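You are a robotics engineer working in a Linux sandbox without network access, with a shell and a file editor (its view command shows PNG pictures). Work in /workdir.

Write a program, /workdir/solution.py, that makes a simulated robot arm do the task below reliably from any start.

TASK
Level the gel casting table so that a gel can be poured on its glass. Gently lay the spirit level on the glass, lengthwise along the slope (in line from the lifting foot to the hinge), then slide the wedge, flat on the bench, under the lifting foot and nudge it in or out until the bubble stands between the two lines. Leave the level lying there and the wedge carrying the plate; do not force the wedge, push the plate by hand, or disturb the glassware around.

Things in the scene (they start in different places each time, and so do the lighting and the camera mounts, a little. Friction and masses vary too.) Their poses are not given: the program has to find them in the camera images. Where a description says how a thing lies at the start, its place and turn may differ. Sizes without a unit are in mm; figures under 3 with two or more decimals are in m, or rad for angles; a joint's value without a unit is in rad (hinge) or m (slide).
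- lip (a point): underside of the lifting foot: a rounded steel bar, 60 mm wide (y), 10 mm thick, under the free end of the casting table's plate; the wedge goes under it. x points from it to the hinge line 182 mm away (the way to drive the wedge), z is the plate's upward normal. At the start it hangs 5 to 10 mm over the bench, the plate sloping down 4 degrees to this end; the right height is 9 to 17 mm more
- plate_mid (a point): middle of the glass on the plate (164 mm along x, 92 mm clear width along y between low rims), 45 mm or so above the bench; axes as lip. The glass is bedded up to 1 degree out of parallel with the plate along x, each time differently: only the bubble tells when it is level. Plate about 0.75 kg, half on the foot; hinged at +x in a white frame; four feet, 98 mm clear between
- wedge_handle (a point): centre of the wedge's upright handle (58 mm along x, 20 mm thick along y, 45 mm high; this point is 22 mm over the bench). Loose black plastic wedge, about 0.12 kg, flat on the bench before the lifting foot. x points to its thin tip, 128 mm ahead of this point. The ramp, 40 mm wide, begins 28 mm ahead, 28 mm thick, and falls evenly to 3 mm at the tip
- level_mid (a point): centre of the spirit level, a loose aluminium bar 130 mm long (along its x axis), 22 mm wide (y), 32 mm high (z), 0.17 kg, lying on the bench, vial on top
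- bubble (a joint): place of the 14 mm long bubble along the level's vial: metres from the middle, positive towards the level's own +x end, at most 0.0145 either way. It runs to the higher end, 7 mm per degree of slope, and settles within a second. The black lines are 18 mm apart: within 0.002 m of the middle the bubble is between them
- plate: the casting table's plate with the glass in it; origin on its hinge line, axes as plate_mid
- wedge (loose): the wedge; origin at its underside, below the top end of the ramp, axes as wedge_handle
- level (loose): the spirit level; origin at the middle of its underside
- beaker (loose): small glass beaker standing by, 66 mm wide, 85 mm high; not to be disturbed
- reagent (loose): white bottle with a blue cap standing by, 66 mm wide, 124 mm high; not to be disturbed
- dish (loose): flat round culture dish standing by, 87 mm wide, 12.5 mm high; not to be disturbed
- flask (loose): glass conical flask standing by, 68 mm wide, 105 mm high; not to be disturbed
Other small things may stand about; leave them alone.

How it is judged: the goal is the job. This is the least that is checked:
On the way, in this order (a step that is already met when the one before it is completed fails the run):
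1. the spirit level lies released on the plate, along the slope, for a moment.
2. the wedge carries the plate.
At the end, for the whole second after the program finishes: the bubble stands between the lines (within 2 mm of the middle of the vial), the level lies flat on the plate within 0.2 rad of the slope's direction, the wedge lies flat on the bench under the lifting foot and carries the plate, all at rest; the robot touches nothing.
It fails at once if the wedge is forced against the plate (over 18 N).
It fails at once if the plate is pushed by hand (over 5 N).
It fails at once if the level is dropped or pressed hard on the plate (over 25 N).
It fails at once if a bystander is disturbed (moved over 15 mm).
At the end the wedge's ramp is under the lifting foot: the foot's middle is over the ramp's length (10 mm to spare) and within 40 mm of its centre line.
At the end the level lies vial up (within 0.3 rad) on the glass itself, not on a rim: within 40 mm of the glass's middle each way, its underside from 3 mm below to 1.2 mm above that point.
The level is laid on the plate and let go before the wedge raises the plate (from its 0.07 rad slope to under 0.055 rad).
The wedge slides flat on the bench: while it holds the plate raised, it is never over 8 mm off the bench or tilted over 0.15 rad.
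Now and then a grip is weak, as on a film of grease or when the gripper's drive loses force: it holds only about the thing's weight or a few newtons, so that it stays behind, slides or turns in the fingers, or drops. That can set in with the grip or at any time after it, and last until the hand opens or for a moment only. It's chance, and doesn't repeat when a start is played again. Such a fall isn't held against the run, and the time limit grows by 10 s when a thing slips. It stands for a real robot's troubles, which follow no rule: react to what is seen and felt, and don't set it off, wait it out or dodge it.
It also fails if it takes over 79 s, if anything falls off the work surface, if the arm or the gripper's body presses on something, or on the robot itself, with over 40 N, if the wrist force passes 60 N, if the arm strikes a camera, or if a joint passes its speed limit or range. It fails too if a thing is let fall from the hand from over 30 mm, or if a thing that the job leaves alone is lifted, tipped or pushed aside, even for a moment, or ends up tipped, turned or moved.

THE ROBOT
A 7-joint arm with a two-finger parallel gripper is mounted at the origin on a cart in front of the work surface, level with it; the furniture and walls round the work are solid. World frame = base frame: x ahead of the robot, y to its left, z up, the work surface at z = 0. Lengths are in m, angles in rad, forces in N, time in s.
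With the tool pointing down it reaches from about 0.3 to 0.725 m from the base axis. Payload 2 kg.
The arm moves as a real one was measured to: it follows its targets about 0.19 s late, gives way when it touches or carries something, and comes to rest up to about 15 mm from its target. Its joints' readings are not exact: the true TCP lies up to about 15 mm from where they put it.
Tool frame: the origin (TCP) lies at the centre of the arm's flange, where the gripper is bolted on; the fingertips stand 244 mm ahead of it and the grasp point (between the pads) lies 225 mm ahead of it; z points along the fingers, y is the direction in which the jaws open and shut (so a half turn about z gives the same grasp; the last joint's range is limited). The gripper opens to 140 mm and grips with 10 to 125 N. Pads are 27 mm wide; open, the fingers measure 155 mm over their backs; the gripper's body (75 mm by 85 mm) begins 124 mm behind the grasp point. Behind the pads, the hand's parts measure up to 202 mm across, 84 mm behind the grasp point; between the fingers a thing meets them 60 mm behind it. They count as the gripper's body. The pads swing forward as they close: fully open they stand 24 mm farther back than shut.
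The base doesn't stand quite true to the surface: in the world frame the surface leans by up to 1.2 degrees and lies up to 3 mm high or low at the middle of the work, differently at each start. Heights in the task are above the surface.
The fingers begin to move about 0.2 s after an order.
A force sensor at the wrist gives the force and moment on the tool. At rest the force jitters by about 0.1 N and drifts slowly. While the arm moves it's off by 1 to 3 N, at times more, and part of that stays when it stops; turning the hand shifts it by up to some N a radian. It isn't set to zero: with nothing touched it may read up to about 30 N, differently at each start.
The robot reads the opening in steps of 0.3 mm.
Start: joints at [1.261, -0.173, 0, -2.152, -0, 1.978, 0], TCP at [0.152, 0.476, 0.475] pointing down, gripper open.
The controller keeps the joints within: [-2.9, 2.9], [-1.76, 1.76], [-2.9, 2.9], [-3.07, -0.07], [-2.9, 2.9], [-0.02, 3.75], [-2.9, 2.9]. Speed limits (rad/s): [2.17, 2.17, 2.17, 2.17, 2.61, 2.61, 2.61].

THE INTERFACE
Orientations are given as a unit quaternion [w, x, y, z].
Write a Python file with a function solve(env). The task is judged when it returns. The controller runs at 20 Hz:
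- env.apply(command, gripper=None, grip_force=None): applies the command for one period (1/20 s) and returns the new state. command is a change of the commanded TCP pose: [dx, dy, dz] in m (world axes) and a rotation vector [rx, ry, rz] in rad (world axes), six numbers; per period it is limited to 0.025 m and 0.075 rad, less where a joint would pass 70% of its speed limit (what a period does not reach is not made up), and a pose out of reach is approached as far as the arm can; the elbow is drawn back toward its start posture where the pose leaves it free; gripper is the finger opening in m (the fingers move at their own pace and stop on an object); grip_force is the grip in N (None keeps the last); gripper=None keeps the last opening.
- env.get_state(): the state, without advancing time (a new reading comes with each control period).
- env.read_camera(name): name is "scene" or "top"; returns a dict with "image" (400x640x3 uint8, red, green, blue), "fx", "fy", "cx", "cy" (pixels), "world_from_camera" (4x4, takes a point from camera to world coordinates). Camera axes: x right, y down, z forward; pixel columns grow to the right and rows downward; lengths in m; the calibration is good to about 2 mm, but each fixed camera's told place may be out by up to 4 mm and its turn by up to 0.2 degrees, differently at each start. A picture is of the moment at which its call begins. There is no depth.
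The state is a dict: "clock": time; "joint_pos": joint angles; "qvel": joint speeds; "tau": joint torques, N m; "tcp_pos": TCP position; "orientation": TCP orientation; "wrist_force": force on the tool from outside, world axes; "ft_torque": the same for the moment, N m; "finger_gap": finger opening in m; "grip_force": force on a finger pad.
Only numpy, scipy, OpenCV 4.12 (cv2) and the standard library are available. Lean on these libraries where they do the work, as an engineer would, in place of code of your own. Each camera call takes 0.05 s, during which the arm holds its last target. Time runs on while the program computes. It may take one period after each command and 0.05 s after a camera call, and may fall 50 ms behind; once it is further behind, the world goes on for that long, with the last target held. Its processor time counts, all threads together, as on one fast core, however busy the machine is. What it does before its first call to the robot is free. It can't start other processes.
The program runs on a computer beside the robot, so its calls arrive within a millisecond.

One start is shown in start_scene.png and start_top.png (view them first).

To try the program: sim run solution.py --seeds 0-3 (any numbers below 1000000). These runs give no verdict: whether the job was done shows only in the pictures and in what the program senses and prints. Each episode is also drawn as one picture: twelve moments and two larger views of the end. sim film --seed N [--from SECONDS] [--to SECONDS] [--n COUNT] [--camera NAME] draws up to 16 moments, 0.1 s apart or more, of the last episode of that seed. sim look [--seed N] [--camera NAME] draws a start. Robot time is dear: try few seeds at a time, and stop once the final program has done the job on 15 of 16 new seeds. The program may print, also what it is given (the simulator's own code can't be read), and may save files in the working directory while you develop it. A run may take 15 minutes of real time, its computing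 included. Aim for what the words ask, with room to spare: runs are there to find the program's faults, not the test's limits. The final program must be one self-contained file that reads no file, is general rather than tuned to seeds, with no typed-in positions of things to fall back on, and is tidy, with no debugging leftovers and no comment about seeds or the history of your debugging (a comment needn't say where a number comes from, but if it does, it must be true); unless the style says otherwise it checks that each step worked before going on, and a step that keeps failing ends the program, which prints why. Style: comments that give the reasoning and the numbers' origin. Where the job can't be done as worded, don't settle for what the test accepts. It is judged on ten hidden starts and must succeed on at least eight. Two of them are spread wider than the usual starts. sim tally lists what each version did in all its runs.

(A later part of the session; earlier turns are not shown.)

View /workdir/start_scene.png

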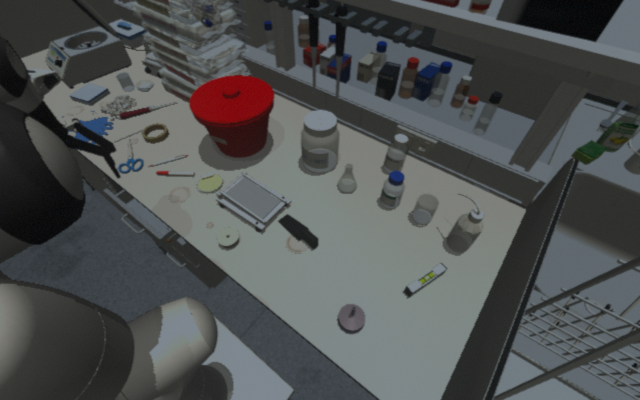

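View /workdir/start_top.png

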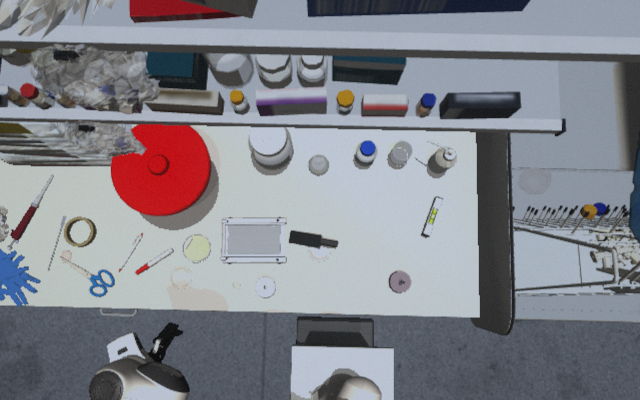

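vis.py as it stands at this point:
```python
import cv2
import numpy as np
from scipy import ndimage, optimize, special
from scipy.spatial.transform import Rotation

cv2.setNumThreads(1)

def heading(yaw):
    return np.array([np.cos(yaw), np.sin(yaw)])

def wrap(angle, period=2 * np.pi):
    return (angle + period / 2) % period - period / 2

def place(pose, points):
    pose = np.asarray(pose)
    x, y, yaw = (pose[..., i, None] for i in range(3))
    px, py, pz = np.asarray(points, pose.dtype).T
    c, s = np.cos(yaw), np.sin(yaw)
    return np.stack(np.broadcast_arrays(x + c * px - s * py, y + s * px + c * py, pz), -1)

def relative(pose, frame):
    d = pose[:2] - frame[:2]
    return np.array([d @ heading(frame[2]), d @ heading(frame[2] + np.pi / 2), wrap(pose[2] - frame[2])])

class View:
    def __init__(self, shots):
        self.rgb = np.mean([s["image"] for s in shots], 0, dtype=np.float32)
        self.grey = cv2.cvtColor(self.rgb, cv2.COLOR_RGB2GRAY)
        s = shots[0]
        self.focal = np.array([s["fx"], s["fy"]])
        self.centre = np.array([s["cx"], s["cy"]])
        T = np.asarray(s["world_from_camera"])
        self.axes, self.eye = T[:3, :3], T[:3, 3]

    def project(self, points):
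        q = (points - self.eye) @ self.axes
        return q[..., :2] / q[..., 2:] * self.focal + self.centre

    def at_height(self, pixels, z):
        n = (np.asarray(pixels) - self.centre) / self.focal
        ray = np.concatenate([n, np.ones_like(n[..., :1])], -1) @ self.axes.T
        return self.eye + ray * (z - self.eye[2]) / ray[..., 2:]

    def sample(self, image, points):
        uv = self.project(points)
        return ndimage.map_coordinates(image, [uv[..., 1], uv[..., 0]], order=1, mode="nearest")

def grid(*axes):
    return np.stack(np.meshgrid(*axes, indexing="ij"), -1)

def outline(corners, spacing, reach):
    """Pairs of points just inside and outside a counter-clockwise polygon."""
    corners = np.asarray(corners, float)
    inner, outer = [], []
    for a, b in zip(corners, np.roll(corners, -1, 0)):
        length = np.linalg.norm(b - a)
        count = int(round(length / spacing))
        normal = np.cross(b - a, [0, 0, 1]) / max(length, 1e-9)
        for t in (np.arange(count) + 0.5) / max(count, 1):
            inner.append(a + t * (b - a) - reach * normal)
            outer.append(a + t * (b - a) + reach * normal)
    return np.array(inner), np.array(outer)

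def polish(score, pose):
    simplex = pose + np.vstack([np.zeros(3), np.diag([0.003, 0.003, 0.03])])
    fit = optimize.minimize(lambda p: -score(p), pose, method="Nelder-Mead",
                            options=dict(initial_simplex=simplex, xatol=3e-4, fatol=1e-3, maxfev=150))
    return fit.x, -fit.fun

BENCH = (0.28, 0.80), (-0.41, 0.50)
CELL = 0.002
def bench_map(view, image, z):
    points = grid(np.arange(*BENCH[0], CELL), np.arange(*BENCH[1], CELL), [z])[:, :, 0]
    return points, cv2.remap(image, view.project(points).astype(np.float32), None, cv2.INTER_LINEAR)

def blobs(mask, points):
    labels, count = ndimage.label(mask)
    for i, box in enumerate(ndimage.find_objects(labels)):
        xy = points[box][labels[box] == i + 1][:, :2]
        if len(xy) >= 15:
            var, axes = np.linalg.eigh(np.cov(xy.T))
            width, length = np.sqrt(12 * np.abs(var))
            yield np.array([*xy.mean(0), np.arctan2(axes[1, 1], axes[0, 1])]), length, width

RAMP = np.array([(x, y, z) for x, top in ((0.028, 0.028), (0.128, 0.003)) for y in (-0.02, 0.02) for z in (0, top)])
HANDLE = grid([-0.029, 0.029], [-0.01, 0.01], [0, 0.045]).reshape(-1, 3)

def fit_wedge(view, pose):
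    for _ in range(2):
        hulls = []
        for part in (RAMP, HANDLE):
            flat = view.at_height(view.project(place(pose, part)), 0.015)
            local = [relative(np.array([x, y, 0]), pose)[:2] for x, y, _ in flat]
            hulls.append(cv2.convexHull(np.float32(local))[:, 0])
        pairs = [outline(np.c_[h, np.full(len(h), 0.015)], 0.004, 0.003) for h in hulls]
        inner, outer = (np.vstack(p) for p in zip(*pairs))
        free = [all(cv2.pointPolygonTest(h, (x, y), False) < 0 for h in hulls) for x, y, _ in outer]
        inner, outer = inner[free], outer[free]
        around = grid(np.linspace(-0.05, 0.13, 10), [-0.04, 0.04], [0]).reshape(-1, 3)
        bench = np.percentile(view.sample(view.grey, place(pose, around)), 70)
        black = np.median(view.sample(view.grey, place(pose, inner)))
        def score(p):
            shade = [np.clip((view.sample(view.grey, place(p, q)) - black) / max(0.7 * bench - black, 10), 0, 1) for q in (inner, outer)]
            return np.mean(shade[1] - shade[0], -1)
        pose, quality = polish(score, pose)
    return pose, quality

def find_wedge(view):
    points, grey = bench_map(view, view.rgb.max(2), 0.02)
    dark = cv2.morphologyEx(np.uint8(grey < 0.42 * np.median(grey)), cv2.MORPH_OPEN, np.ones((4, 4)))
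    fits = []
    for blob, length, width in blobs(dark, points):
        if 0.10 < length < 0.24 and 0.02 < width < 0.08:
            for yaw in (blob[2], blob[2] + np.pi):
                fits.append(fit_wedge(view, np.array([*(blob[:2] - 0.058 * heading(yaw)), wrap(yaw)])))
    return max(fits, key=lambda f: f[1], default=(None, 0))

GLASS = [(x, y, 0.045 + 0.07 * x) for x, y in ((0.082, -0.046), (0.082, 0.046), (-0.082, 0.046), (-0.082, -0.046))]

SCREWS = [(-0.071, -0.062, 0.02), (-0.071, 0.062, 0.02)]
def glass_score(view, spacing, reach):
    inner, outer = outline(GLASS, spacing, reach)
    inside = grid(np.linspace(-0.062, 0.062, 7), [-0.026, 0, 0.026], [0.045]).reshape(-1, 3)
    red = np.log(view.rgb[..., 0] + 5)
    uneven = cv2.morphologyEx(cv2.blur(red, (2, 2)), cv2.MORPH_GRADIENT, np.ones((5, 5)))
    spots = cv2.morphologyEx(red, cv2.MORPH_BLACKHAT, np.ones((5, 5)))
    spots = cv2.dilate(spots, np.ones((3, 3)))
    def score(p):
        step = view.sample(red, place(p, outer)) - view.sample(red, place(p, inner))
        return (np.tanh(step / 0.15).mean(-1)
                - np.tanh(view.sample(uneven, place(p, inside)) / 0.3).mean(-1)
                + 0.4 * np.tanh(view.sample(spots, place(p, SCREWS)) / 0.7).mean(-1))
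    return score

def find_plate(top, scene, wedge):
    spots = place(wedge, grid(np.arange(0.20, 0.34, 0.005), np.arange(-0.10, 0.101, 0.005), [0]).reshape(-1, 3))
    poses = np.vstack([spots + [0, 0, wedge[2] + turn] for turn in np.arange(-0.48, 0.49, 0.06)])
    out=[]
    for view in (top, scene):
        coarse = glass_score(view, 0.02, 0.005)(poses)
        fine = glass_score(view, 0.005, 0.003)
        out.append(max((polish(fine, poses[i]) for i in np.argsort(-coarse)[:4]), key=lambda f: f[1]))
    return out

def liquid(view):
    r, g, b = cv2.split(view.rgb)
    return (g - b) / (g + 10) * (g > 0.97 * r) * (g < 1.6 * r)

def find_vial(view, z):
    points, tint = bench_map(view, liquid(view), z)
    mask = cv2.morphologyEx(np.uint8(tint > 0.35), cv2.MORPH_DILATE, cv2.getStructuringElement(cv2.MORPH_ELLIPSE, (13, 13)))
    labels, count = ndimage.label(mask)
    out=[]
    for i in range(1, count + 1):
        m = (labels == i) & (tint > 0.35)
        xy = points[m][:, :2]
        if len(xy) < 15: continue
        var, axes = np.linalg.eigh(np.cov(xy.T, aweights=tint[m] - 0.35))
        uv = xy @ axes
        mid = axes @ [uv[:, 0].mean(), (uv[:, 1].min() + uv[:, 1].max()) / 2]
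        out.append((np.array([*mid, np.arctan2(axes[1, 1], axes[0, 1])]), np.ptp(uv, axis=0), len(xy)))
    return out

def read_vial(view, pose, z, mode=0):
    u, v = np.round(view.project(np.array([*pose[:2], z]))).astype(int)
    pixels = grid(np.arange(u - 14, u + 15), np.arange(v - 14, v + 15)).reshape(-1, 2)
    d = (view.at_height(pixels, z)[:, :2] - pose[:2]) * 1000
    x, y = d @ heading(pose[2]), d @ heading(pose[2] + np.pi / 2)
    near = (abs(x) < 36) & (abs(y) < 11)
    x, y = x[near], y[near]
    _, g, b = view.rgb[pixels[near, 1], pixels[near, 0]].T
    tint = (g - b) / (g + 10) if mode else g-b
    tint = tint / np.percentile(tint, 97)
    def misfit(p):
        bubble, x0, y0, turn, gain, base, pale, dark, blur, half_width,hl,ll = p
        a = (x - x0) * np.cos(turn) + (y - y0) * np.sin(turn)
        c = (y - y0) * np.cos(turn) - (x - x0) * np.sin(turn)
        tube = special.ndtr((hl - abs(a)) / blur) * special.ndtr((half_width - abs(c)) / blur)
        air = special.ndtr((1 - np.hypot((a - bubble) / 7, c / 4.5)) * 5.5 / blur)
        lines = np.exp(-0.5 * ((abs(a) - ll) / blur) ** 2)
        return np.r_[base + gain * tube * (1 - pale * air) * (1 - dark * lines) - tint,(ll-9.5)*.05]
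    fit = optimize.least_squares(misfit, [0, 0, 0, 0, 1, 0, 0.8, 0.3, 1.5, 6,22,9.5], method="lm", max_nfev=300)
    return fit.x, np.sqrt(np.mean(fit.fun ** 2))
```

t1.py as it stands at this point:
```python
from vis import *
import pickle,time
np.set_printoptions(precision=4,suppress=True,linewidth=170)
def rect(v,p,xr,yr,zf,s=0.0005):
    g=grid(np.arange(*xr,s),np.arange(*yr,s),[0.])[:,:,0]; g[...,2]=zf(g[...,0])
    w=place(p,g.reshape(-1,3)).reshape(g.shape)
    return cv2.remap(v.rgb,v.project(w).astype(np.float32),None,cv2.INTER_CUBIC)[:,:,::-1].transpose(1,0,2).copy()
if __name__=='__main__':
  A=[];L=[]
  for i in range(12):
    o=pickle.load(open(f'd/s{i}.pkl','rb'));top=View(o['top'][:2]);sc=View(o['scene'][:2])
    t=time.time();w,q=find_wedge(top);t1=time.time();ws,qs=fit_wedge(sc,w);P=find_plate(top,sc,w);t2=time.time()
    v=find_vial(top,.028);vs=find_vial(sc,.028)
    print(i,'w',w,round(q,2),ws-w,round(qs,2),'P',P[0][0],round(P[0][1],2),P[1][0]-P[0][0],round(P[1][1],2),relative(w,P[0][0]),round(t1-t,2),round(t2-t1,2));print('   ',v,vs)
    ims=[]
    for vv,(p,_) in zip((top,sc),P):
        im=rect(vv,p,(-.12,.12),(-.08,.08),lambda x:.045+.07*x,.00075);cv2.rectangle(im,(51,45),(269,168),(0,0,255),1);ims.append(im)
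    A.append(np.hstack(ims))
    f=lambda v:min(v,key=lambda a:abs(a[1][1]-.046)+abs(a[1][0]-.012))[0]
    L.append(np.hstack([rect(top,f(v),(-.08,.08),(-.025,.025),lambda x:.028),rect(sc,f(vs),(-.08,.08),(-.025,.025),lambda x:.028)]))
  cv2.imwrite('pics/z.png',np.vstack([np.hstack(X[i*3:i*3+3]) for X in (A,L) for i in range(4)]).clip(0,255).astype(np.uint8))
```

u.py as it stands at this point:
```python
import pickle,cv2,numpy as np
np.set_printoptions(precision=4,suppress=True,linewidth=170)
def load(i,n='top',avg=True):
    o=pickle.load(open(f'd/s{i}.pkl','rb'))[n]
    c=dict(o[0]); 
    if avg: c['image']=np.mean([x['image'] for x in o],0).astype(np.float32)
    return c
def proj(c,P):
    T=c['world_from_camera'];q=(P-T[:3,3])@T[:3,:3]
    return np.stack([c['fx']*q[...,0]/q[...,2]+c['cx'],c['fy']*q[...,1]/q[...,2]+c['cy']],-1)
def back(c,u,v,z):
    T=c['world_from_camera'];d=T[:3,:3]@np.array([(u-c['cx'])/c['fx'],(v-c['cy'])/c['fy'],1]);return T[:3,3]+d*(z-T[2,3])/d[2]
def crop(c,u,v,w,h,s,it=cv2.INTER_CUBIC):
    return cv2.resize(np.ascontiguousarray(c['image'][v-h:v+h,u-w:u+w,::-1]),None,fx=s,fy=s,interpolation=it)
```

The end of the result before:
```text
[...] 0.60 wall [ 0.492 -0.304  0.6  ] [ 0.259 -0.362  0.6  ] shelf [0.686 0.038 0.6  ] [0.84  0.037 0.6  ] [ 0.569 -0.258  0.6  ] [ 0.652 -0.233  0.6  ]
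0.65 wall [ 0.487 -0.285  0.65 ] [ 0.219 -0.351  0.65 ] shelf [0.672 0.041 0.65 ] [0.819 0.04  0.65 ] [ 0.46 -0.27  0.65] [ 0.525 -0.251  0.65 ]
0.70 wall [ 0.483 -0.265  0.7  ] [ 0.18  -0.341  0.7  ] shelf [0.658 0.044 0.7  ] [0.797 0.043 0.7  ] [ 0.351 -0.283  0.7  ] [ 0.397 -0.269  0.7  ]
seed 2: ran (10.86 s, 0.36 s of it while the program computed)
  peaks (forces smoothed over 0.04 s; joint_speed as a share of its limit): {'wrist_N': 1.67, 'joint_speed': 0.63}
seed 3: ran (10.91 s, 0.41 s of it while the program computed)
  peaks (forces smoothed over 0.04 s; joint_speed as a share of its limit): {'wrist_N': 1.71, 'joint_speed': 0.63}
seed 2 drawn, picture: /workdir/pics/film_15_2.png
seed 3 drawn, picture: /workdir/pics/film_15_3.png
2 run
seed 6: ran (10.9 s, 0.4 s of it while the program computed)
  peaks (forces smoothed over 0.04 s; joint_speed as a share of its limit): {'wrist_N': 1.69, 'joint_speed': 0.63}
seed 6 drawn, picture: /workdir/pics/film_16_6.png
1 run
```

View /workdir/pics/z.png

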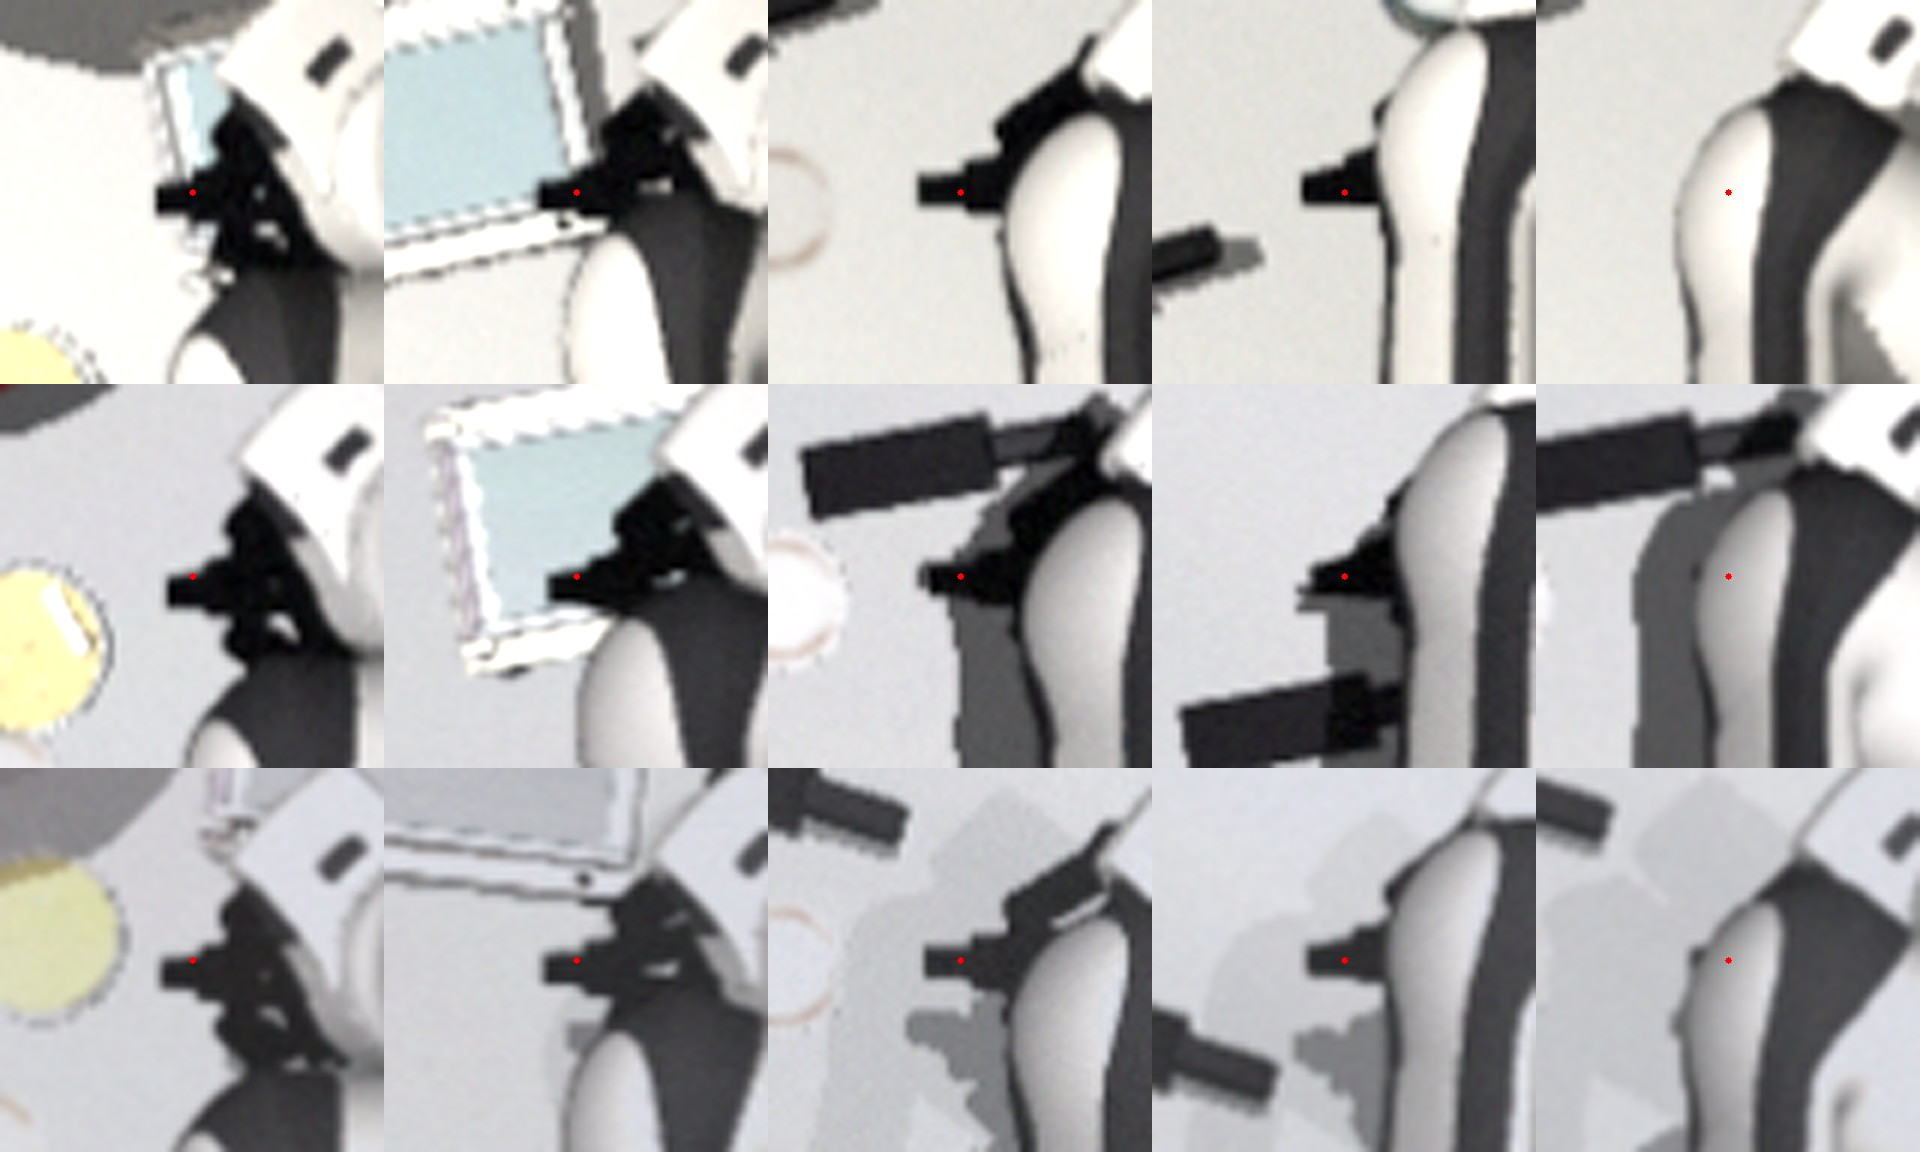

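```bash
cd /workdir; cat > solution.py <<'E'
"""Level the gel casting table.

1. Find wedge, table and spirit level in the top camera.  It looks almost straight down, so
   the unknown height of the bench hardly shifts what it sees.
2. Show it the fingertips, to learn where the hand truly is.  Heights are found by touch.
3. Lay the level on the glass and look whether it lies right; if not, fetch it again.
4. Slide the wedge in, the hand leaning back so that the camera sees the vial, and nudge it
   until the bubble is in the middle with the fingers open.

Units are m, rad, N and s.  A "pose" is (x, y, yaw) on the bench, as the top camera sees it.
"""
import cv2
import numpy as np
from scipy import ndimage, optimize, special
from scipy.spatial.transform import Rotation

cv2.setNumThreads(1)  # the time of all threads counts, so more of them gain nothing

# Sizes from the task description.
PERIOD = 0.05
TIME_LIMIT = 79.0
FINGERTIP = np.array([0, 0, 0.244])
GLASS_HEIGHT, START_SLOPE = 0.045, 0.07
GLASS = [(x, y, GLASS_HEIGHT + START_SLOPE * x)
         for x, y in ((0.082, -0.046), (0.082, 0.046), (-0.082, 0.046), (-0.082, -0.046))]
# The wedge's pose is that of its handle's centre.
HANDLE = [(x, y, z) for x in (-0.029, 0.029) for y in (-0.01, 0.01) for z in (0, 0.045)]
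RAMP = [(x, y, z) for x, top in ((0.028, 0.028), (0.128, 0.003))
        for y in (-0.02, 0.02) for z in (0, top)]
# One degree moves the bubble 7 mm and the foot 182 mm * 0.01745; the ramp rises 1 in 4.
WEDGE_PER_BUBBLE = 0.182 * np.radians(1) * 4 / 0.007

# Sizes read off camera pictures.
SCREWS = [(-0.071, -0.062, 0.02), (-0.071, 0.062, 0.02)]  # black, on the table's frame
VIAL_HEIGHT, VIAL_LENGTH, VIAL_WIDTH = 0.028, 0.045, 0.0125
PARTITION_Y = -0.426  # the wall that ends the bench on the right
BENCH = (0.28, 0.80), (PARTITION_Y + 0.015, 0.50)  # x and y range that is searched

# Pads are (155 - 140) / 2 mm thick and 27 mm wide: the last 25 mm of the shut pair.
SHUT_PADS = [(x, y, z) for x in (-0.0135, 0.0135) for y in (-0.0075, 0.0075) for z in (-0.025, 0)]
OPENING = 0.048  # 13 mm to spare each side of level or handle, yet narrow near the glassware
LEAN = 0.42  # backward lean of the hand that keeps the wrist out of the view of the vial
UP = np.array([0, 0, 1.0])


class Failure(Exception):
    """A step cannot be completed; the text says why."""


# ---------------------------------------------------------------- geometry

def heading(yaw):
    return np.array([np.cos(yaw), np.sin(yaw)])


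def wrap(angle, period=2 * np.pi):
    return (angle + period / 2) % period - period / 2


def grid(*axes):
    """All combinations of the given coordinates, one point per row."""
    return np.stack(np.meshgrid(*axes, indexing="ij"), -1).reshape(-1, len(axes))


def place(pose, points):
    """World coordinates of a thing's own points, for one pose or an array of poses."""
    x, y, yaw = (np.asarray(pose)[..., i, None] for i in range(3))
    px, py, pz = np.asarray(points, float).T
    c, s = np.cos(yaw), np.sin(yaw)
    return np.stack(np.broadcast_arrays(x + c * px - s * py, y + s * px + c * py, pz), -1)


def spot(pose, ahead, left=0.0):
    """World (x, y) of the place so far ahead and to the left of a pose."""
    return place(pose, [(ahead, left, 0)])[0, :2]


def local(pose, xy):
    """The inverse of spot: (ahead, left) of world places."""
    axes = np.array([heading(pose[2]), heading(pose[2] + np.pi / 2)])
    return (np.asarray(xy)[..., :2] - pose[:2]) @ axes.T


def hand_rotation(yaw, lean=0.0, roll=0.0):
    """Fingers down, jaws across `yaw`; the wrist leans back by `lean` and right by `roll`."""
    return Rotation.from_euler("ZYX", [yaw, -lean, np.pi + roll])


# ---------------------------------------------------------------- vision

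class View:
    """A calibrated picture; several shots are averaged against pixel noise."""

    def __init__(self, shots):
        shot = shots[0]
        self.rgb = np.mean([s["image"] for s in shots], 0, dtype=np.float32)
        self.value = np.maximum.reduce(cv2.split(self.rgb))  # low only for black things
        self.focal = np.array([shot["fx"], shot["fy"]])
        self.centre = np.array([shot["cx"], shot["cy"]])
        frame = np.asarray(shot["world_from_camera"])
        self.axes, self.eye = frame[:3, :3], frame[:3, 3]

    def project(self, points):
        q = (points - self.eye) @ self.axes
        return q[..., :2] / q[..., 2:] * self.focal + self.centre

    def at_height(self, pixels, z):
        n = (np.asarray(pixels) - self.centre) / self.focal
        ray = np.concatenate([n, np.ones_like(n[..., :1])], -1) @ self.axes.T
        return self.eye + ray * (z - self.eye[2]) / ray[..., 2:]

    def sample(self, image, points):
        uv = self.project(points)
        return ndimage.map_coordinates(image, [uv[..., 1], uv[..., 0]], order=1, mode="nearest")

    def blobs(self, mask, z, join=1):
        """Pose, length and width of each patch of `mask` on the bench, taken to be at height z.

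        Pieces less than `join` pixels apart count as one patch.
        """
        labels, _ = ndimage.label(cv2.dilate(np.uint8(mask), np.ones((join, join))))
        for rows, cols in ndimage.value_indices(labels * (mask > 0), ignore_value=0).values():
            xy = self.at_height(np.c_[cols, rows], z)[:, :2]
            if len(xy) < 8 or not all(lo < m < hi for m, (lo, hi) in zip(xy.mean(0), BENCH)):
                continue
            axes = np.linalg.eigh(np.cov(xy.T))[1]
            across, along = (xy @ axes).T
            middle = axes @ [across.mean(), (along.min() + along.max()) / 2]
            yaw = np.arctan2(axes[1, 1], axes[0, 1])
            yield np.array([*middle, yaw]), np.ptp(along), np.ptp(across)


def outline(corners, spacing, reach):
    """Pairs of points `reach` inside and outside the edges of a counter-clockwise polygon."""
    corners = np.asarray(corners, float)
    inner, outer = [], []
    for a, b in zip(corners, np.roll(corners, -1, 0)):
        length = np.linalg.norm(b - a)
        count = round(length / spacing)
        if count:
            edge = a + np.outer((np.arange(count) + 0.5) / count, b - a)
            normal = np.cross(b - a, UP) / length
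            inner.append(edge - reach * normal)
            outer.append(edge + reach * normal)
    return np.vstack(inner), np.vstack(outer)


def silhouette(view, pose, parts, z):
    """Outline pairs, in the frame of `pose` at height z, of convex parts (world corners)."""
    hulls = [cv2.convexHull(np.float32(local(pose, view.at_height(view.project(part), z))))[:, 0]
             for part in parts]
    pairs = [outline(np.c_[h, np.full(len(h), z)], 0.003, 0.003) for h in hulls]  # about a pixel
    inner, outer = (np.vstack(p) for p in zip(*pairs))
    free = [all(cv2.pointPolygonTest(h, (x, y), False) < 0 for h in hulls) for x, y, _ in outer]
    return inner[free], outer[free]


def black_score(view, inner, outer):
    """Scores poses from 0 to 1 by how well the outline bounds something black.

    Brightness is clipped at half the bench's, about that of a shadow, so shadows score little.
    """
    bench = np.median(view.sample(view.value, grid(*(np.linspace(*r, 20) for r in BENCH), [0])))
    shade = np.minimum(view.value / (0.5 * bench), 1)

    def score(pose):
        a, b = (view.sample(shade, place(pose, points)) for points in (inner, outer))
        return np.tanh(2 * (b - a)).mean(-1)
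    return score


def polish(score, pose):
    """The best pose near `pose`, and its score."""
    simplex = pose + np.vstack([np.zeros(3), np.diag([0.003, 0.003, 0.03])])
    fit = optimize.minimize(lambda p: -score(p), pose, method="Nelder-Mead", options=dict(
        initial_simplex=simplex, xatol=3e-4, fatol=1e-3, maxfev=150))
    return fit.x, -fit.fun


def find_wedge(view):
    """The black patch that fits the wedge's outline best, tried either way round."""
    bench = np.median(view.sample(view.value, grid(*(np.linspace(*r, 20) for r in BENCH), [0])))
    fits = []
    for share in (0.25, 0.42):  # the lower threshold parts the wedge from deep shadows
        dark = cv2.morphologyEx(np.uint8(view.value < share * bench), cv2.MORPH_OPEN, np.ones((3, 3)))
        for blob, length, width in view.blobs(dark, 0.02):
            if 0.10 < length < 0.22 and 0.02 < width < 0.08:
                for yaw in (blob[2], blob[2] + np.pi):
                    # The handle is (128 - 29) / 2 mm behind the middle of the wedge's length.
                    pose = np.array([*(blob[:2] - 0.05 * heading(yaw)), wrap(yaw)])
                    pairs = silhouette(view, pose, [place(pose, RAMP), place(pose, HANDLE)], 0.015)
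                    fits.append(polish(black_score(view, *pairs), pose))
    pose, quality = max(fits, key=lambda f: f[1], default=(None, 0))
    if quality < 0.35:
        raise Failure("the wedge is not to be seen")
    return pose


def table_score(view, spacing, reach):
    """Scores table poses: an even pane, less red than its white rims, and two black screws."""
    inner, outer = outline(GLASS, spacing, reach)
    pane = grid(np.linspace(-0.062, 0.062, 7), [-0.026, 0, 0.026], [GLASS_HEIGHT])
    red = np.log(view.rgb[..., 0] + 5)  # in logarithms a contrast is the same in any light
    uneven = cv2.morphologyEx(cv2.blur(red, (2, 2)), cv2.MORPH_GRADIENT, np.ones((5, 5)))
    dots = cv2.dilate(cv2.morphologyEx(red, cv2.MORPH_BLACKHAT, np.ones((5, 5))), np.ones((3, 3)))

    def score(pose):
        step = view.sample(red, place(pose, outer)) - view.sample(red, place(pose, inner))
        return (np.tanh(step / 0.15).mean(-1)
                - np.tanh(view.sample(uneven, place(pose, pane)) / 0.3).mean(-1)
                + 0.4 * np.tanh(view.sample(dots, place(pose, SCREWS)) / 0.7).mean(-1))
    return score


def find_table(top, scene, wedge):
    """Pose of the glass's middle, x towards the hinge.  The wedge lies before the foot, so the
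    search is ahead of it; the second camera helps to choose among the best candidates."""
    spots = place(wedge, grid(np.arange(0.20, 0.34, 0.005), np.arange(-0.11, 0.111, 0.005), [0]))
    poses = np.vstack([spots + [0, 0, wedge[2] + turn] for turn in np.arange(-0.48, 0.49, 0.06)])
    best = np.argsort(-table_score(top, 0.02, 0.005)(poses))[:6]
    from_top, from_side = table_score(top, 0.005, 0.003), table_score(scene, 0.01, 0.005)
    fits = [polish(from_top, pose) for pose in poses[best]]
    pose, quality = max(fits, key=lambda f: f[1] + polish(from_side, f[0])[1])
    if quality < 0.4:
        raise Failure("the casting table is not to be seen ahead of the wedge")
    return pose


def liquid_tint(rgb):
    """Lack of blue: high in the vial's liquid, lit or shaded, and near 0 for anything grey."""
    return (rgb[..., 1] - rgb[..., 2]) / (rgb[..., 1] + 10)


def find_level(view, base):
    """Pose of the level (its yaw is good either way round) if it lies at height `base`, or None."""
    r, g, _ = cv2.split(view.rgb)
    # Yellow-green only: the dish and the tape are redder, or pale.
    liquid = (liquid_tint(view.rgb) > 0.35) & (g > 0.97 * r) & (g < 1.6 * r)
    found = [(abs(length - VIAL_LENGTH), pose)
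             for pose, length, width in view.blobs(liquid, base + VIAL_HEIGHT, join=7)
             if 0.022 < length < 0.056 and width < 0.02]
    return min(found, key=lambda f: f[0], default=(0, None))[1]


def read_vial(view, pose, base):
    """The vial's exact pose and the bubble's place along it, or None if it is not seen whole.

    A pixel is 3 mm, more than the tolerance, so a blurred model (a tinted bar with a pale oval
    in it) is fitted to all pixels round the vial.  The model is in mm.
    """
    z = base + VIAL_HEIGHT
    u, v = np.round(view.project(np.array([*pose[:2], z]))).astype(int)
    pixels = grid(np.arange(u - 15, u + 16), np.arange(v - 15, v + 16))
    xy = 1000 * local(pose, view.at_height(pixels, z))
    near = np.all(abs(xy) < (38, 11), 1)
    xy, pixels = xy[near], pixels[near]
    tint = liquid_tint(view.rgb[pixels[:, 1], pixels[:, 0]])

    def misfit(p):
        bubble, gain, ground, pale, blur, half_width = p[3:]
        along, across = local(p[:3], xy).T
        bar = (special.ndtr((500 * VIAL_LENGTH - abs(along)) / blur)
               * special.ndtr((half_width - abs(across)) / blur))
        oval = special.ndtr((1 - np.hypot((along - bubble) / 7, across / 4.5)) * 5.5 / blur)
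        return ground + gain * bar * (1 - pale * oval) - tint

    starts = [np.array([shift, 0, 0, bubble, tint.max(), 0, 0.8, 1.5, 500 * VIAL_WIDTH])
              for shift in (-4, -2, 0, 2, 4) for bubble in np.linspace(-14, 14, 9)]
    start = min(starts, key=lambda p: np.sum(misfit(p) ** 2))
    fit = optimize.least_squares(misfit, start, method="lm", max_nfev=300)
    ahead, left, turn, bubble, gain, _, pale, _, half_width = fit.x
    if gain < 0.25 or pale < 0.5 or half_width < 4.5 or abs(bubble) > 17 or fit.fun.std() > 0.13 * gain:
        return None
    return np.array([*spot(pose, ahead / 1000, left / 1000), pose[2] + turn]), bubble / 1000


def find_fingertips(view, tip, rotation):
    """How far (x, y) the shut fingertips are seen from where the joints put them, or None."""
    pose = np.array([*tip[:2], 0])
    inner, outer = silhouette(view, pose, [tip + rotation.apply(SHUT_PADS)], tip[2])
    # Only the foremost 18 mm of the outline stand clear of the rest of the hand.
    forward = rotation.apply(UP) * [1, 1, 0]
    reach = outer @ forward / np.linalg.norm(forward)
    clear = reach > reach.max() - 0.018
    score = black_score(view, inner[clear], outer[clear])
    span = np.arange(-0.028, 0.0281, 0.001)  # 15 mm for the arm, 10 for the camera, and a margin
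    shifts = grid(span, span, [0])
    scores = score(pose + shifts)
    if scores.max() < 0.45:
        return None
    return shifts[scores > scores.max() - 0.02, :2].mean(0)


# ---------------------------------------------------------------- arm

class Arm:
    """Moves the point between the fingertips, in the coordinates that the joints report."""

    def __init__(self, env):
        self.env = env
        self.state = env.get_state()
        self.target, self.target_rotation = self.tip, self.rotation

    @property
    def rotation(self):
        return Rotation.from_quat(np.roll(self.state["orientation"], -1))

    @property
    def tip(self):
        return self.state["tcp_pos"] + self.rotation.apply(FINGERTIP)

    @property
    def force(self):
        return np.asarray(self.state["wrist_force"])

    def holding(self):
        """Level and handle are 20 to 32 mm across; empty fingers shut completely."""
        return 0.012 < self.state["finger_gap"] < 0.040

    def step(self, target=None, rotation=None, **fingers):
        """One control period towards a new target, or holding the last."""
        target = self.target if target is None else target
        rotation = self.target_rotation if rotation is None else rotation
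        shift = (target - rotation.apply(FINGERTIP)
                 - self.target + self.target_rotation.apply(FINGERTIP))
        turn = (rotation * self.target_rotation.inv()).as_rotvec()
        self.state = self.env.apply(np.r_[shift, turn], **fingers)
        self.target, self.target_rotation = target, rotation

    def wait(self, seconds):
        """Holds still; returns the mean force of the last 0.2 s, since the sensor has no zero."""
        forces = []
        for _ in range(round(seconds / PERIOD)):
            self.step()
            forces.append(self.force)
        return np.mean(forces[-4:], 0)

    def fingers(self, opening, force=30.0, seconds=0.55):
        """The fingers start after 0.2 s and need about as long again for a short stroke."""
        self.step(gripper=opening, grip_force=force)
        self.wait(seconds)

    def move(self, target, rotation=None, speed=0.3, stop=None):
        """A smooth straight move at that mean speed; False if `stop()` cut it short."""
        start, start_rotation = self.target, self.target_rotation
        rotation = start_rotation if rotation is None else rotation
        turn = (rotation * start_rotation.inv()).as_rotvec()
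        # The peak rate is 1.5 times the mean: 0.8 rad/s stays under the 1.5 rad/s allowed.
        seconds = max(np.linalg.norm(target - start) / speed, np.linalg.norm(turn) / 0.8, 0.35)
        for t in np.linspace(0, 1, int(seconds / PERIOD) + 2)[1:]:
            s = t * t * (3 - 2 * t)
            self.step(start + s * (target - start), Rotation.from_rotvec(s * turn) * start_rotation)
            if stop and stop():
                return False
        return True

    def settle(self, goal):
        """Trims the target until the arm, which stops some mm off, stands at the goal.

        A gain of 2.5 per second is about the most that its 0.2 s lag allows without overshoot.
        """
        self.wait(0.2)
        for _ in range(24):
            error = goal - self.tip
            if np.linalg.norm(error) < 0.0015:
                break
            self.step(self.target + 2.5 * PERIOD * np.clip(error, -0.008, 0.008))

    def touch_down(self, lowest, speed):
        """Sinks until 2.5 N push back; returns the tip's height then, or None at `lowest`.

        The sensor errs while the arm moves, so the tip must also have slowed to half its speed.
        """
        zero = self.wait(0.2)[2]
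        column, heights = self.tip[:2], [np.inf] * 3
        while self.tip[2] > lowest and self.target[2] > lowest - 0.025:
            self.step(self.target + PERIOD * np.r_[2 * (column - self.tip[:2]), -speed])
            heights.append(self.tip[2])
            push = self.force[2] - zero
            if push > 5 or (push > 2.5 and heights[-3] - heights[-1] < speed * PERIOD):
                self.step(self.target + 0.2 * speed * UP)  # take back what the lag has in store
                return self.tip[2]
        return None


# ---------------------------------------------------------------- the job

class Job:
    def __init__(self, env):
        self.env = env
        self.arm = Arm(env)
        self.home = self.arm.tip, self.arm.rotation
        self.deadline = TIME_LIMIT
        self.sightings = []  # (y, error in x, error in y) of the hand, sorted by y
        self.bench_z = 0.0  # the height that the joints report with the fingertips on the bench
        top = self.look()
        self.wedge = find_wedge(top)
        self.table = find_table(top, self.look("scene"), self.wedge)
        self.level = find_level(top, 0)
        if self.level is None:
            raise Failure("the spirit level is not to be seen")
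        # The hand passes the wedge on the side that faces the middle of the arm's reach.
        self.side = min((-1, 1), key=lambda s: abs(np.hypot(*spot(self.wedge, 0, 0.08 * s)) - 0.48))

    def look(self, camera="top"):
        return View([self.env.read_camera(camera) for _ in range(2)])

    def time_left(self):
        return self.deadline - self.arm.state["clock"]

    def aim(self, xy, z):
        """The reported tip position at which the camera would see the fingertips at xy."""
        ys, *errors = np.transpose(self.sightings)
        return np.array([*(xy[:2] - [np.interp(xy[1], ys, e) for e in errors]), z])

    def sight_hand(self):
        """Measures the hand's error at both ends of the work, against light backgrounds: over
        the glass, and over the bench beside the wedge."""
        arm = self.arm
        arm.step(gripper=0.0)
        for xy in (self.table[:2], spot(self.wedge, -0.08, 0.08 * self.side)):
            for lean in (0.55, 0.65):
                # 0.15 m clears the glassware; further out than 0.57 m the wrist nears the shelf.
                arm.move(np.array([min(xy[0], 0.57), xy[1], 0.15]), hand_rotation(np.pi / 2, lean), 0.26)
                arm.wait(0.4)
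                error = find_fingertips(self.look(), arm.tip, arm.rotation)
                if error is not None:
                    self.sightings = sorted(self.sightings + [(xy[1], *error)])
                    break
        if not self.sightings:
            raise Failure("the camera does not see the fingertips")

    # ------------------------------------------------------------ the level

    def clearing(self, z):
        """A place near the level where it can be turned, clear of the wall and the back row."""
        return self.aim(np.array([min(self.level[0], 0.54), max(self.level[1], PARTITION_Y + 0.15)]), z)

    def over_table(self, xy):
        return bool(np.all(abs(local(self.table, xy)) < (0.10, 0.06)))

    def level_grasp(self):
        """The hand's rotation for taking the level."""
        x, y, yaw = self.level
        # The last joint stands at bearing - yaw: of the two grasps take one within -2.5 to 0.65.
        middle = np.arctan2(y, x) + 0.93
        yaw = middle + wrap(yaw - middle, np.pi)
        # The knuckles stand out 65 mm, so near the wall or the back row the hand leans away.
        away = np.array([-np.clip(3 * (x - 0.57), 0, 0.2),
                         np.clip(4 * (PARTITION_Y + 0.125 - y), 0, 0.35)])
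        return hand_rotation(yaw, roll=np.clip(away @ heading(yaw - np.pi / 2), -0.33, 0.33))

    def pick_level(self):
        """Grips the level at its centre of mass, where even a weak grip does not let it swing."""
        arm, grasp = self.arm, self.level_grasp()
        on_table = self.over_table(self.level)
        arm.step(gripper=OPENING)
        # 55 mm over its base clears the 32 mm level whatever the errors of arm and bench.
        hover = self.aim(self.level, self.bench_z + 0.055 + GLASS_HEIGHT * on_table)
        arm.move(self.clearing(0.13), grasp)
        arm.move(hover, speed=0.15)
        arm.settle(hover)
        if on_table:  # the plate must not be pushed, so stop short of it
            arm.touch_down(self.bench_z + GLASS_HEIGHT + 0.016, 0.015)
        else:
            floor = arm.touch_down(-0.03, 0.03)
            if floor is None:
                raise Failure("the fingers do not find the bench beside the level")
            self.bench_z = floor
            # 11 mm up, the fingertips will stay clear of the glass and its rims.
            arm.move(arm.target + 0.012 * UP)
            arm.settle(self.aim(self.level, floor + 0.011))
        arm.fingers(0.0)
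        return arm.holding()

    def carry_level(self):
        """Takes the level to the glass and sets it down; False if it is lost on the way.

        It travels low and beside the wedge, so that a fall is short and strikes nothing.
        """
        arm = self.arm
        height = self.bench_z + 0.083  # underside 72 mm up; the table's rims reach about 55 mm
        flat = hand_rotation(self.table[2], START_SLOPE)
        goal = self.aim(self.table, height)
        route = [(np.array([*arm.target[:2], height]), None, 0.1)]
        if not self.over_table(self.level):
            route.append((self.clearing(height), None, 0.2))
            if local(self.wedge, self.level)[0] < 0:
                route.append((self.aim(spot(self.wedge, 0.02, 0.07 * self.side), height), flat, 0.2))
        route.append((goal, flat, 0.2))
        for target, rotation, speed in route:
            if not arm.move(target, rotation, speed, stop=lambda: not arm.holding()):
                return False
        arm.settle(goal)
        if not arm.holding():
            return False
        landed = arm.touch_down(self.bench_z + GLASS_HEIGHT - 0.012, 0.012)
        if landed is None and arm.holding():
            raise Failure("the level does not meet the glass")
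        return arm.holding()

    def read_bubble(self, camera="top"):
        """The bubble's place, positive towards the hinge, if the level lies well on the glass."""
        view = self.look(camera)
        pose = find_level(view, GLASS_HEIGHT)
        if pose is None:
            return None
        pose[2] = self.table[2] + wrap(pose[2] - self.table[2], np.pi)
        reading = read_vial(view, pose, GLASS_HEIGHT)
        if reading is None:
            return None
        pose, bubble = reading
        # 25 mm aside and 0.12 rad askew its corners are still inside the rims, 46 mm out.
        if np.any(abs(local(self.table, pose)) > 0.025) or abs(pose[2] - self.table[2]) > 0.12:
            return None
        return bubble

    def find_level_again(self):
        """Takes the arm out of the picture and finds the level, and the wedge it may have hit."""
        self.arm.move(np.array([*self.arm.target[:2], 0.16]))
        self.arm.move(*self.home)
        top = self.look()
        self.wedge = find_wedge(top)
        self.level = find_level(top, 0)
        if self.level is None:
            raise Failure("the spirit level got away and its vial is not to be seen")
        if self.over_table(self.level):
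            self.level = find_level(top, GLASS_HEIGHT)

    def lay_level(self):
        """Ends with the level seen lying on the glass and the hand over the wedge's handle."""
        arm = self.arm
        for _ in range(3):
            laid = self.pick_level() and self.carry_level()
            arm.fingers(OPENING)
            arm.move(np.array([*arm.target[:2], self.bench_z + 0.115]), speed=0.1)
            if laid:
                arm.move(self.aim(self.wedge, self.bench_z + 0.10), hand_rotation(self.wedge[2], LEAN), 0.2)
                if self.read_bubble() is not None:
                    return
            self.find_level_again()
        raise Failure("the level could not be laid on the glass in three tries")

    # ------------------------------------------------------------ the wedge

    def grip_wedge(self):
        """Shuts the fingers on the handle; notes the force that means "nothing touched"."""
        self.zero = self.arm.wait(0.25)
        self.arm.fingers(0.0, force=25.0)
        if not self.arm.holding():
            raise Failure("the fingers missed the wedge's handle")

    def take_wedge(self):
        arm = self.arm
        hover = self.aim(self.wedge, self.bench_z + 0.065)
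        arm.move(hover, speed=0.1)
        arm.settle(hover)
        floor = arm.touch_down(self.bench_z - 0.02, 0.03)
        if floor is None or floor > self.bench_z + 0.025:
            raise Failure("the fingers do not reach the bench beside the wedge's handle")
        self.grip_z = floor + 0.009
        arm.move(arm.target + 0.010 * UP)
        arm.settle(self.aim(self.wedge, self.grip_z))
        self.grip_wedge()
        # Line it up with the table, its tip (128 mm ahead) still short of the foot.
        arm.step(arm.target - 0.002 * UP)
        behind = min(local(self.table, self.wedge)[0], -0.24)
        shift = self.aim(spot(self.table, behind), 0) - self.aim(self.wedge, 0)
        arm.move(arm.target + shift, hand_rotation(self.table[2], LEAN), speed=0.03)

    def hand_place(self):
        """The fingertips' (ahead, left) from the middle of the glass."""
        tip = self.arm.tip
        return local(self.table, 2 * tip - self.aim(tip, 0))

    def slide_wedge(self, distance):
        """Slides the wedge along the table's centre line, by the hand's measured travel: under
        load the arm gives way by several mm.  A light press keeps the wedge flat on the bench."""
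        arm = self.arm
        ahead, left = (np.r_[heading(self.table[2] + a), 0] for a in (0, np.pi / 2))
        goal = min(self.hand_place()[0] + distance, -0.112)  # the plate ends at about -0.098
        for _ in range(round((3 + abs(distance) / 0.02) / PERIOD)):
            x, y = self.hand_place()
            rest = (goal - x) * np.sign(distance)
            if rest < 0.0005:
                return
            force = arm.force - self.zero
            if abs(force @ ahead) > 13:  # 18 N would be forcing it
                arm.move(arm.target - 0.01 * np.sign(distance) * ahead)
                raise Failure("the wedge jams")
            speed = np.sign(distance) * np.clip(1.8 * rest, 0.004, 0.03)
            rise = np.clip(0.002 * (force[2] - 3), -0.01, 0.01)
            arm.step(arm.target + PERIOD * (speed * ahead - y * left + rise * UP))

    def settled_bubble(self):
        """Watches until two readings 0.3 s apart agree to 0.25 mm."""
        last = None
        for _ in range(8):
            self.arm.wait(0.2)
            bubble = self.read_bubble()
            if bubble is not None and last is not None and abs(bubble - last) < 0.00025:
                return bubble
            last = bubble
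        raise Failure("the bubble is not seen at rest on the glass")

    def centre_bubble(self):
        """Nudges until the bubble is central, or until it no longer follows the hand."""
        bubble = self.settled_bubble()
        for _ in range(8):
            if abs(bubble) < 0.0005 or self.time_left() < 7:
                return
            # Far from the middle stop a little short, so that the last nudges are inward too.
            self.slide_wedge(WEDGE_PER_BUBBLE * bubble * (0.85 if bubble > 0.003 else 1))
            before, bubble = bubble, self.settled_bubble()
            if 0.001 < abs(before) < 0.012 and bubble / before > 0.8:
                return

    def level_table(self):
        arm = self.arm
        # The foot is about 90 mm from the glass's middle and must rise to 14 mm at least, which
        # the ramp reaches 84 mm ahead of the handle: that far the wedge can go without a look.
        self.slide_wedge(-0.180 - self.hand_place()[0])
        for _ in range(4):
            self.centre_bubble()
            held_at = arm.tip
            # The reading that counts is that with the wedge let go.  A new grip also ends a slip.
            arm.fingers(OPENING + 0.008)
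            if abs(self.settled_bubble()) < 0.001 or self.time_left() < 10:
                break
            arm.settle(np.array([*held_at[:2], self.grip_z]))
            self.grip_wedge()
        arm.step(gripper=OPENING + 0.008)
        arm.move(arm.target - 0.09 * arm.target_rotation.apply(UP), speed=0.1)
        bubble = self.settled_bubble()
        if abs(bubble) > 0.002:
            raise Failure(f"the bubble stays {1000 * bubble:+.1f} mm from the middle")
        print(f"The table is level: the bubble is {1000 * bubble:+.1f} mm from the middle.")


def solve(env):
    try:
        job = Job(env)
        job.sight_hand()
        job.lay_level()
        job.take_wedge()
        job.level_table()
    except Failure as failure:
        print(f"Stopped: {failure}.")
E
cat > dbg_tail.py <<'E'

# ---- development tracing only
import pickle as _pk
np.set_printoptions(precision=4,suppress=True,linewidth=200)
_E={}
def _tr(owner,name,extra=None):
    f=getattr(owner,name) if owner else globals()[name]
    def g(*a,**k):
        r=f(*a,**k);s=_E['env'].get_state()
        _E['txt'].append('%5.1f %s -> %s gap %.1f gf %.0f %s'%(s['clock'],name,r if not isinstance(r,float) else round(r*1e3,2),s['finger_gap']*1e3,s['grip_force'],extra(*a) if extra else ''));return r
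    setattr(owner,name,g) if owner else globals().__setitem__(name,g)
for n in ('find_wedge','find_table','find_fingertips'):_tr(None,n)
_tr(Arm,'touch_down')
for n in ('pick_level','carry_level','find_level_again','grip_wedge','take_wedge','stand_level_up'):
    if hasattr(Job,n):_tr(Job,n,lambda j,*a:j.level)
_tr(Job,'settled_bubble');_tr(Job,'sight_hand',lambda j:_E.__setitem__('job',j))
_tr(Job,'lay_level',lambda j:(local(j.table,_E['vial'][0]),round(_E['vial'][0][2]-j.table[2],3),round(_E['vial'][1],4)))
_tr(Job,'slide_wedge',lambda j,d:(round(d*1e3,1),j.hand_place(),(j.arm.force-j.zero).round(1)))
_rv=read_vial
def read_vial(*a):
    _E['vial']=r=_rv(*a)
    if r is None:_E['txt'].append('   vial rejected')
    return r
_solve=solve
class _W:
    def __init__(s,e):s.e=e;s.log=[];s.pics=[]
    def get_state(s):return s.e.get_state()
    def apply(s,c,**k):
        r=s.e.apply(c,**k);s.log.append((c,k,r));return r
    def read_camera(s,n):
        r=s.e.read_camera(n);s.pics.append((s.e.get_state()['clock'],n,r));return r
def solve(env):
    w=_W(env);_E.update(env=env,txt=[])
    try:_solve(w)
    finally:
        t=env.get_state()['clock']
        if 'job' in _E and t<77:
            j=_E['job'];j.arm.wait(1.)
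            for c in ('top','scene'):
                _E['vial']=None;j.read_bubble(c);v=_E['vial']
                print('END',c,v and (round(v[1]*1e3,2),(local(j.table,v[0])*1e3).round(1),round(v[0][2]-j.table[2],3)))
        shut=False;weak=[];t0=0
        for c,k,r in w.log:
            if 'gripper' in k: shut=k['gripper']==0 and 'grip_force' in k;t0=r['clock']
            if shut and r['clock']>t0+.6 and r['grip_force']<15: weak.append((round(r['clock'],1),round(r['grip_force'],1),round(r['finger_gap']*1e3,1)))
        if weak:print('WEAK',weak[0],weak[len(weak)//2],weak[-1])
        name='d/r_%d.pkl'%int(abs(w.pics[0][2]['world_from_camera'][:2,3].sum()*1e8));print(name)
        _pk.dump((w.log,w.pics[::2],_E['txt']),open(name,'wb'))
E
cat > go.sh <<'E'
#!/bin/bash
cat solution.py dbg_tail.py $2 > dbg.py; sim run dbg.py --seeds $1 > o.txt
python3 - <<'P'
import re,os,pickle
t=open('o.txt').read()
for b in re.split(r'(?m)^(?=seed \d+:)',t):
    m=re.search(r'seed (\d+):.*?(d/r_\d+.pkl)',b,re.S)
    if m:
        os.rename(m[2],f'd/run{m[1]}.pkl');open(f'd/run{m[1]}.txt','w').write(re.sub(r'np.float64|array','','\n'.join(pickle.load(open(f'd/run{m[1]}.pkl','rb'))[2]))+'\n')
print(re.sub(r'np.float64|array|\(forces smoothed.*?\)|  printed:\n|    d/r_.*\n','',t))
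P
E
chmod +x go.sh
python3 - <<'E'
from solution import *
import pickle,time,glob
np.set_printoptions(precision=4,suppress=True,linewidth=170)
for i in range(12):
    o=pickle.load(open(f'd/s{i}.pkl','rb'));t=time.time();top=View(o['top'][:2]);sc=View(o['scene'][:2])
    w=find_wedge(top);P=find_table(top,sc,w);t1=time.time();l=find_level(top,0);r=read_vial(top,l,0);print(i,w,P,l,r[0]-l,round(r[1],5),round(t1-t,2),round(time.time()-t1,3))
for f in sorted(glob.glob('d/e2*')):
  log,pics,w,P,L=pickle.load(open(f,'rb'))
  for n,s,t,c in pics[1:]:
    r=Rotation.from_quat(s['orientation'],scalar_first=True);tip=s['tcp_pos']+r.apply([0,0,.244]);print(find_fingertips(View(t),tip,r),end=' ')
  print()
E
```

```text
0 [0.489  0.0067 1.9832] [0.4342 0.2494 1.8133] [ 0.533  -0.265  -3.0846] [ 0.0001 -0.0002  0.021 ] 0.00025 0.32 0.011
1 [0.4973 0.0215 1.7148] [0.4661 0.2576 1.6377] [ 0.6211 -0.223   2.2842] [0.0004 0.0003 0.013 ] 0.0001 0.28 0.01
2 [0.5629 0.0708 1.845 ] [0.4971 0.3165 1.7654] [ 0.5441 -0.2412 -2.9356] [ 0.0008 -0.0002 -0.0024] 7e-05 0.27 0.01
3 [ 0.5304 -0.0641  1.7245] [0.5014 0.1947 1.7427] [ 0.4022 -0.1892  1.2606] [0.     0.0004 0.0082] -0.00025 0.28 0.01
4 [ 0.619  -0.125   1.8274] [0.5926 0.1188 1.7244] [ 0.6055 -0.2171  2.5277] [0.0002 0.     0.0041] 6e-05 0.28 0.009
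5 [ 0.5794 -0.0334  1.3744] [0.5725 0.2213 1.5378] [ 0.5778 -0.2191  0.9819] [0.0004 0.0001 0.0209] -4e-05 0.29 0.011
6 [0.5343 0.039  1.2827] [0.5756 0.292  1.4787] [ 0.4736 -0.1995  1.7961] [-0.0003 -0.0007 -0.0069] 0.00041 0.26 0.01
7 [0.4356 0.0446 1.4113] [0.462  0.2963 1.4369] [ 0.4467 -0.1887 -2.6806] [ 0.0002 -0.0002  0.0103] -0.00029 0.33 0.011
8 [ 0.5342 -0.0215  1.5965] [0.492  0.2295 1.7123] [ 0.5761 -0.1744  1.04  ] [0.0003 0.0004 0.0187] -8e-05 0.28 0.01
9 [ 0.6434 -0.0646  1.8464] [0.5899 0.178  1.7044] [ 0.6125 -0.3652  2.8278] [-0.     0.     0.005] 0.0001 0.27 0.01
10 [ 0.5251 -0.1003  1.4948] [0.5583 0.1329 1.3903] [ 0.5921 -0.2896  1.1616] [-0.0003 -0.0007  0.0072] 0.00042 0.27 0.009
11 [0.4641 0.0267 1.2465] [0.5254 0.2642 1.3146] [ 0.4571 -0.1684  1.418 ] [0.     0.0002 0.0019] 4e-05 0.28 0.01
[-0.004  0.004] [-0.0025  0.005 ] [0.0005 0.0075] [0.0006 0.0078] None 
[-0.0084 -0.0018] [-0.0065 -0.0005] [-0.0024  0.0038] [-0.003  0.003] None 
[-0.0072  0.    ] [-0.0057  0.0017] [-0.0025  0.0045] [-0.0017  0.0047] None
```

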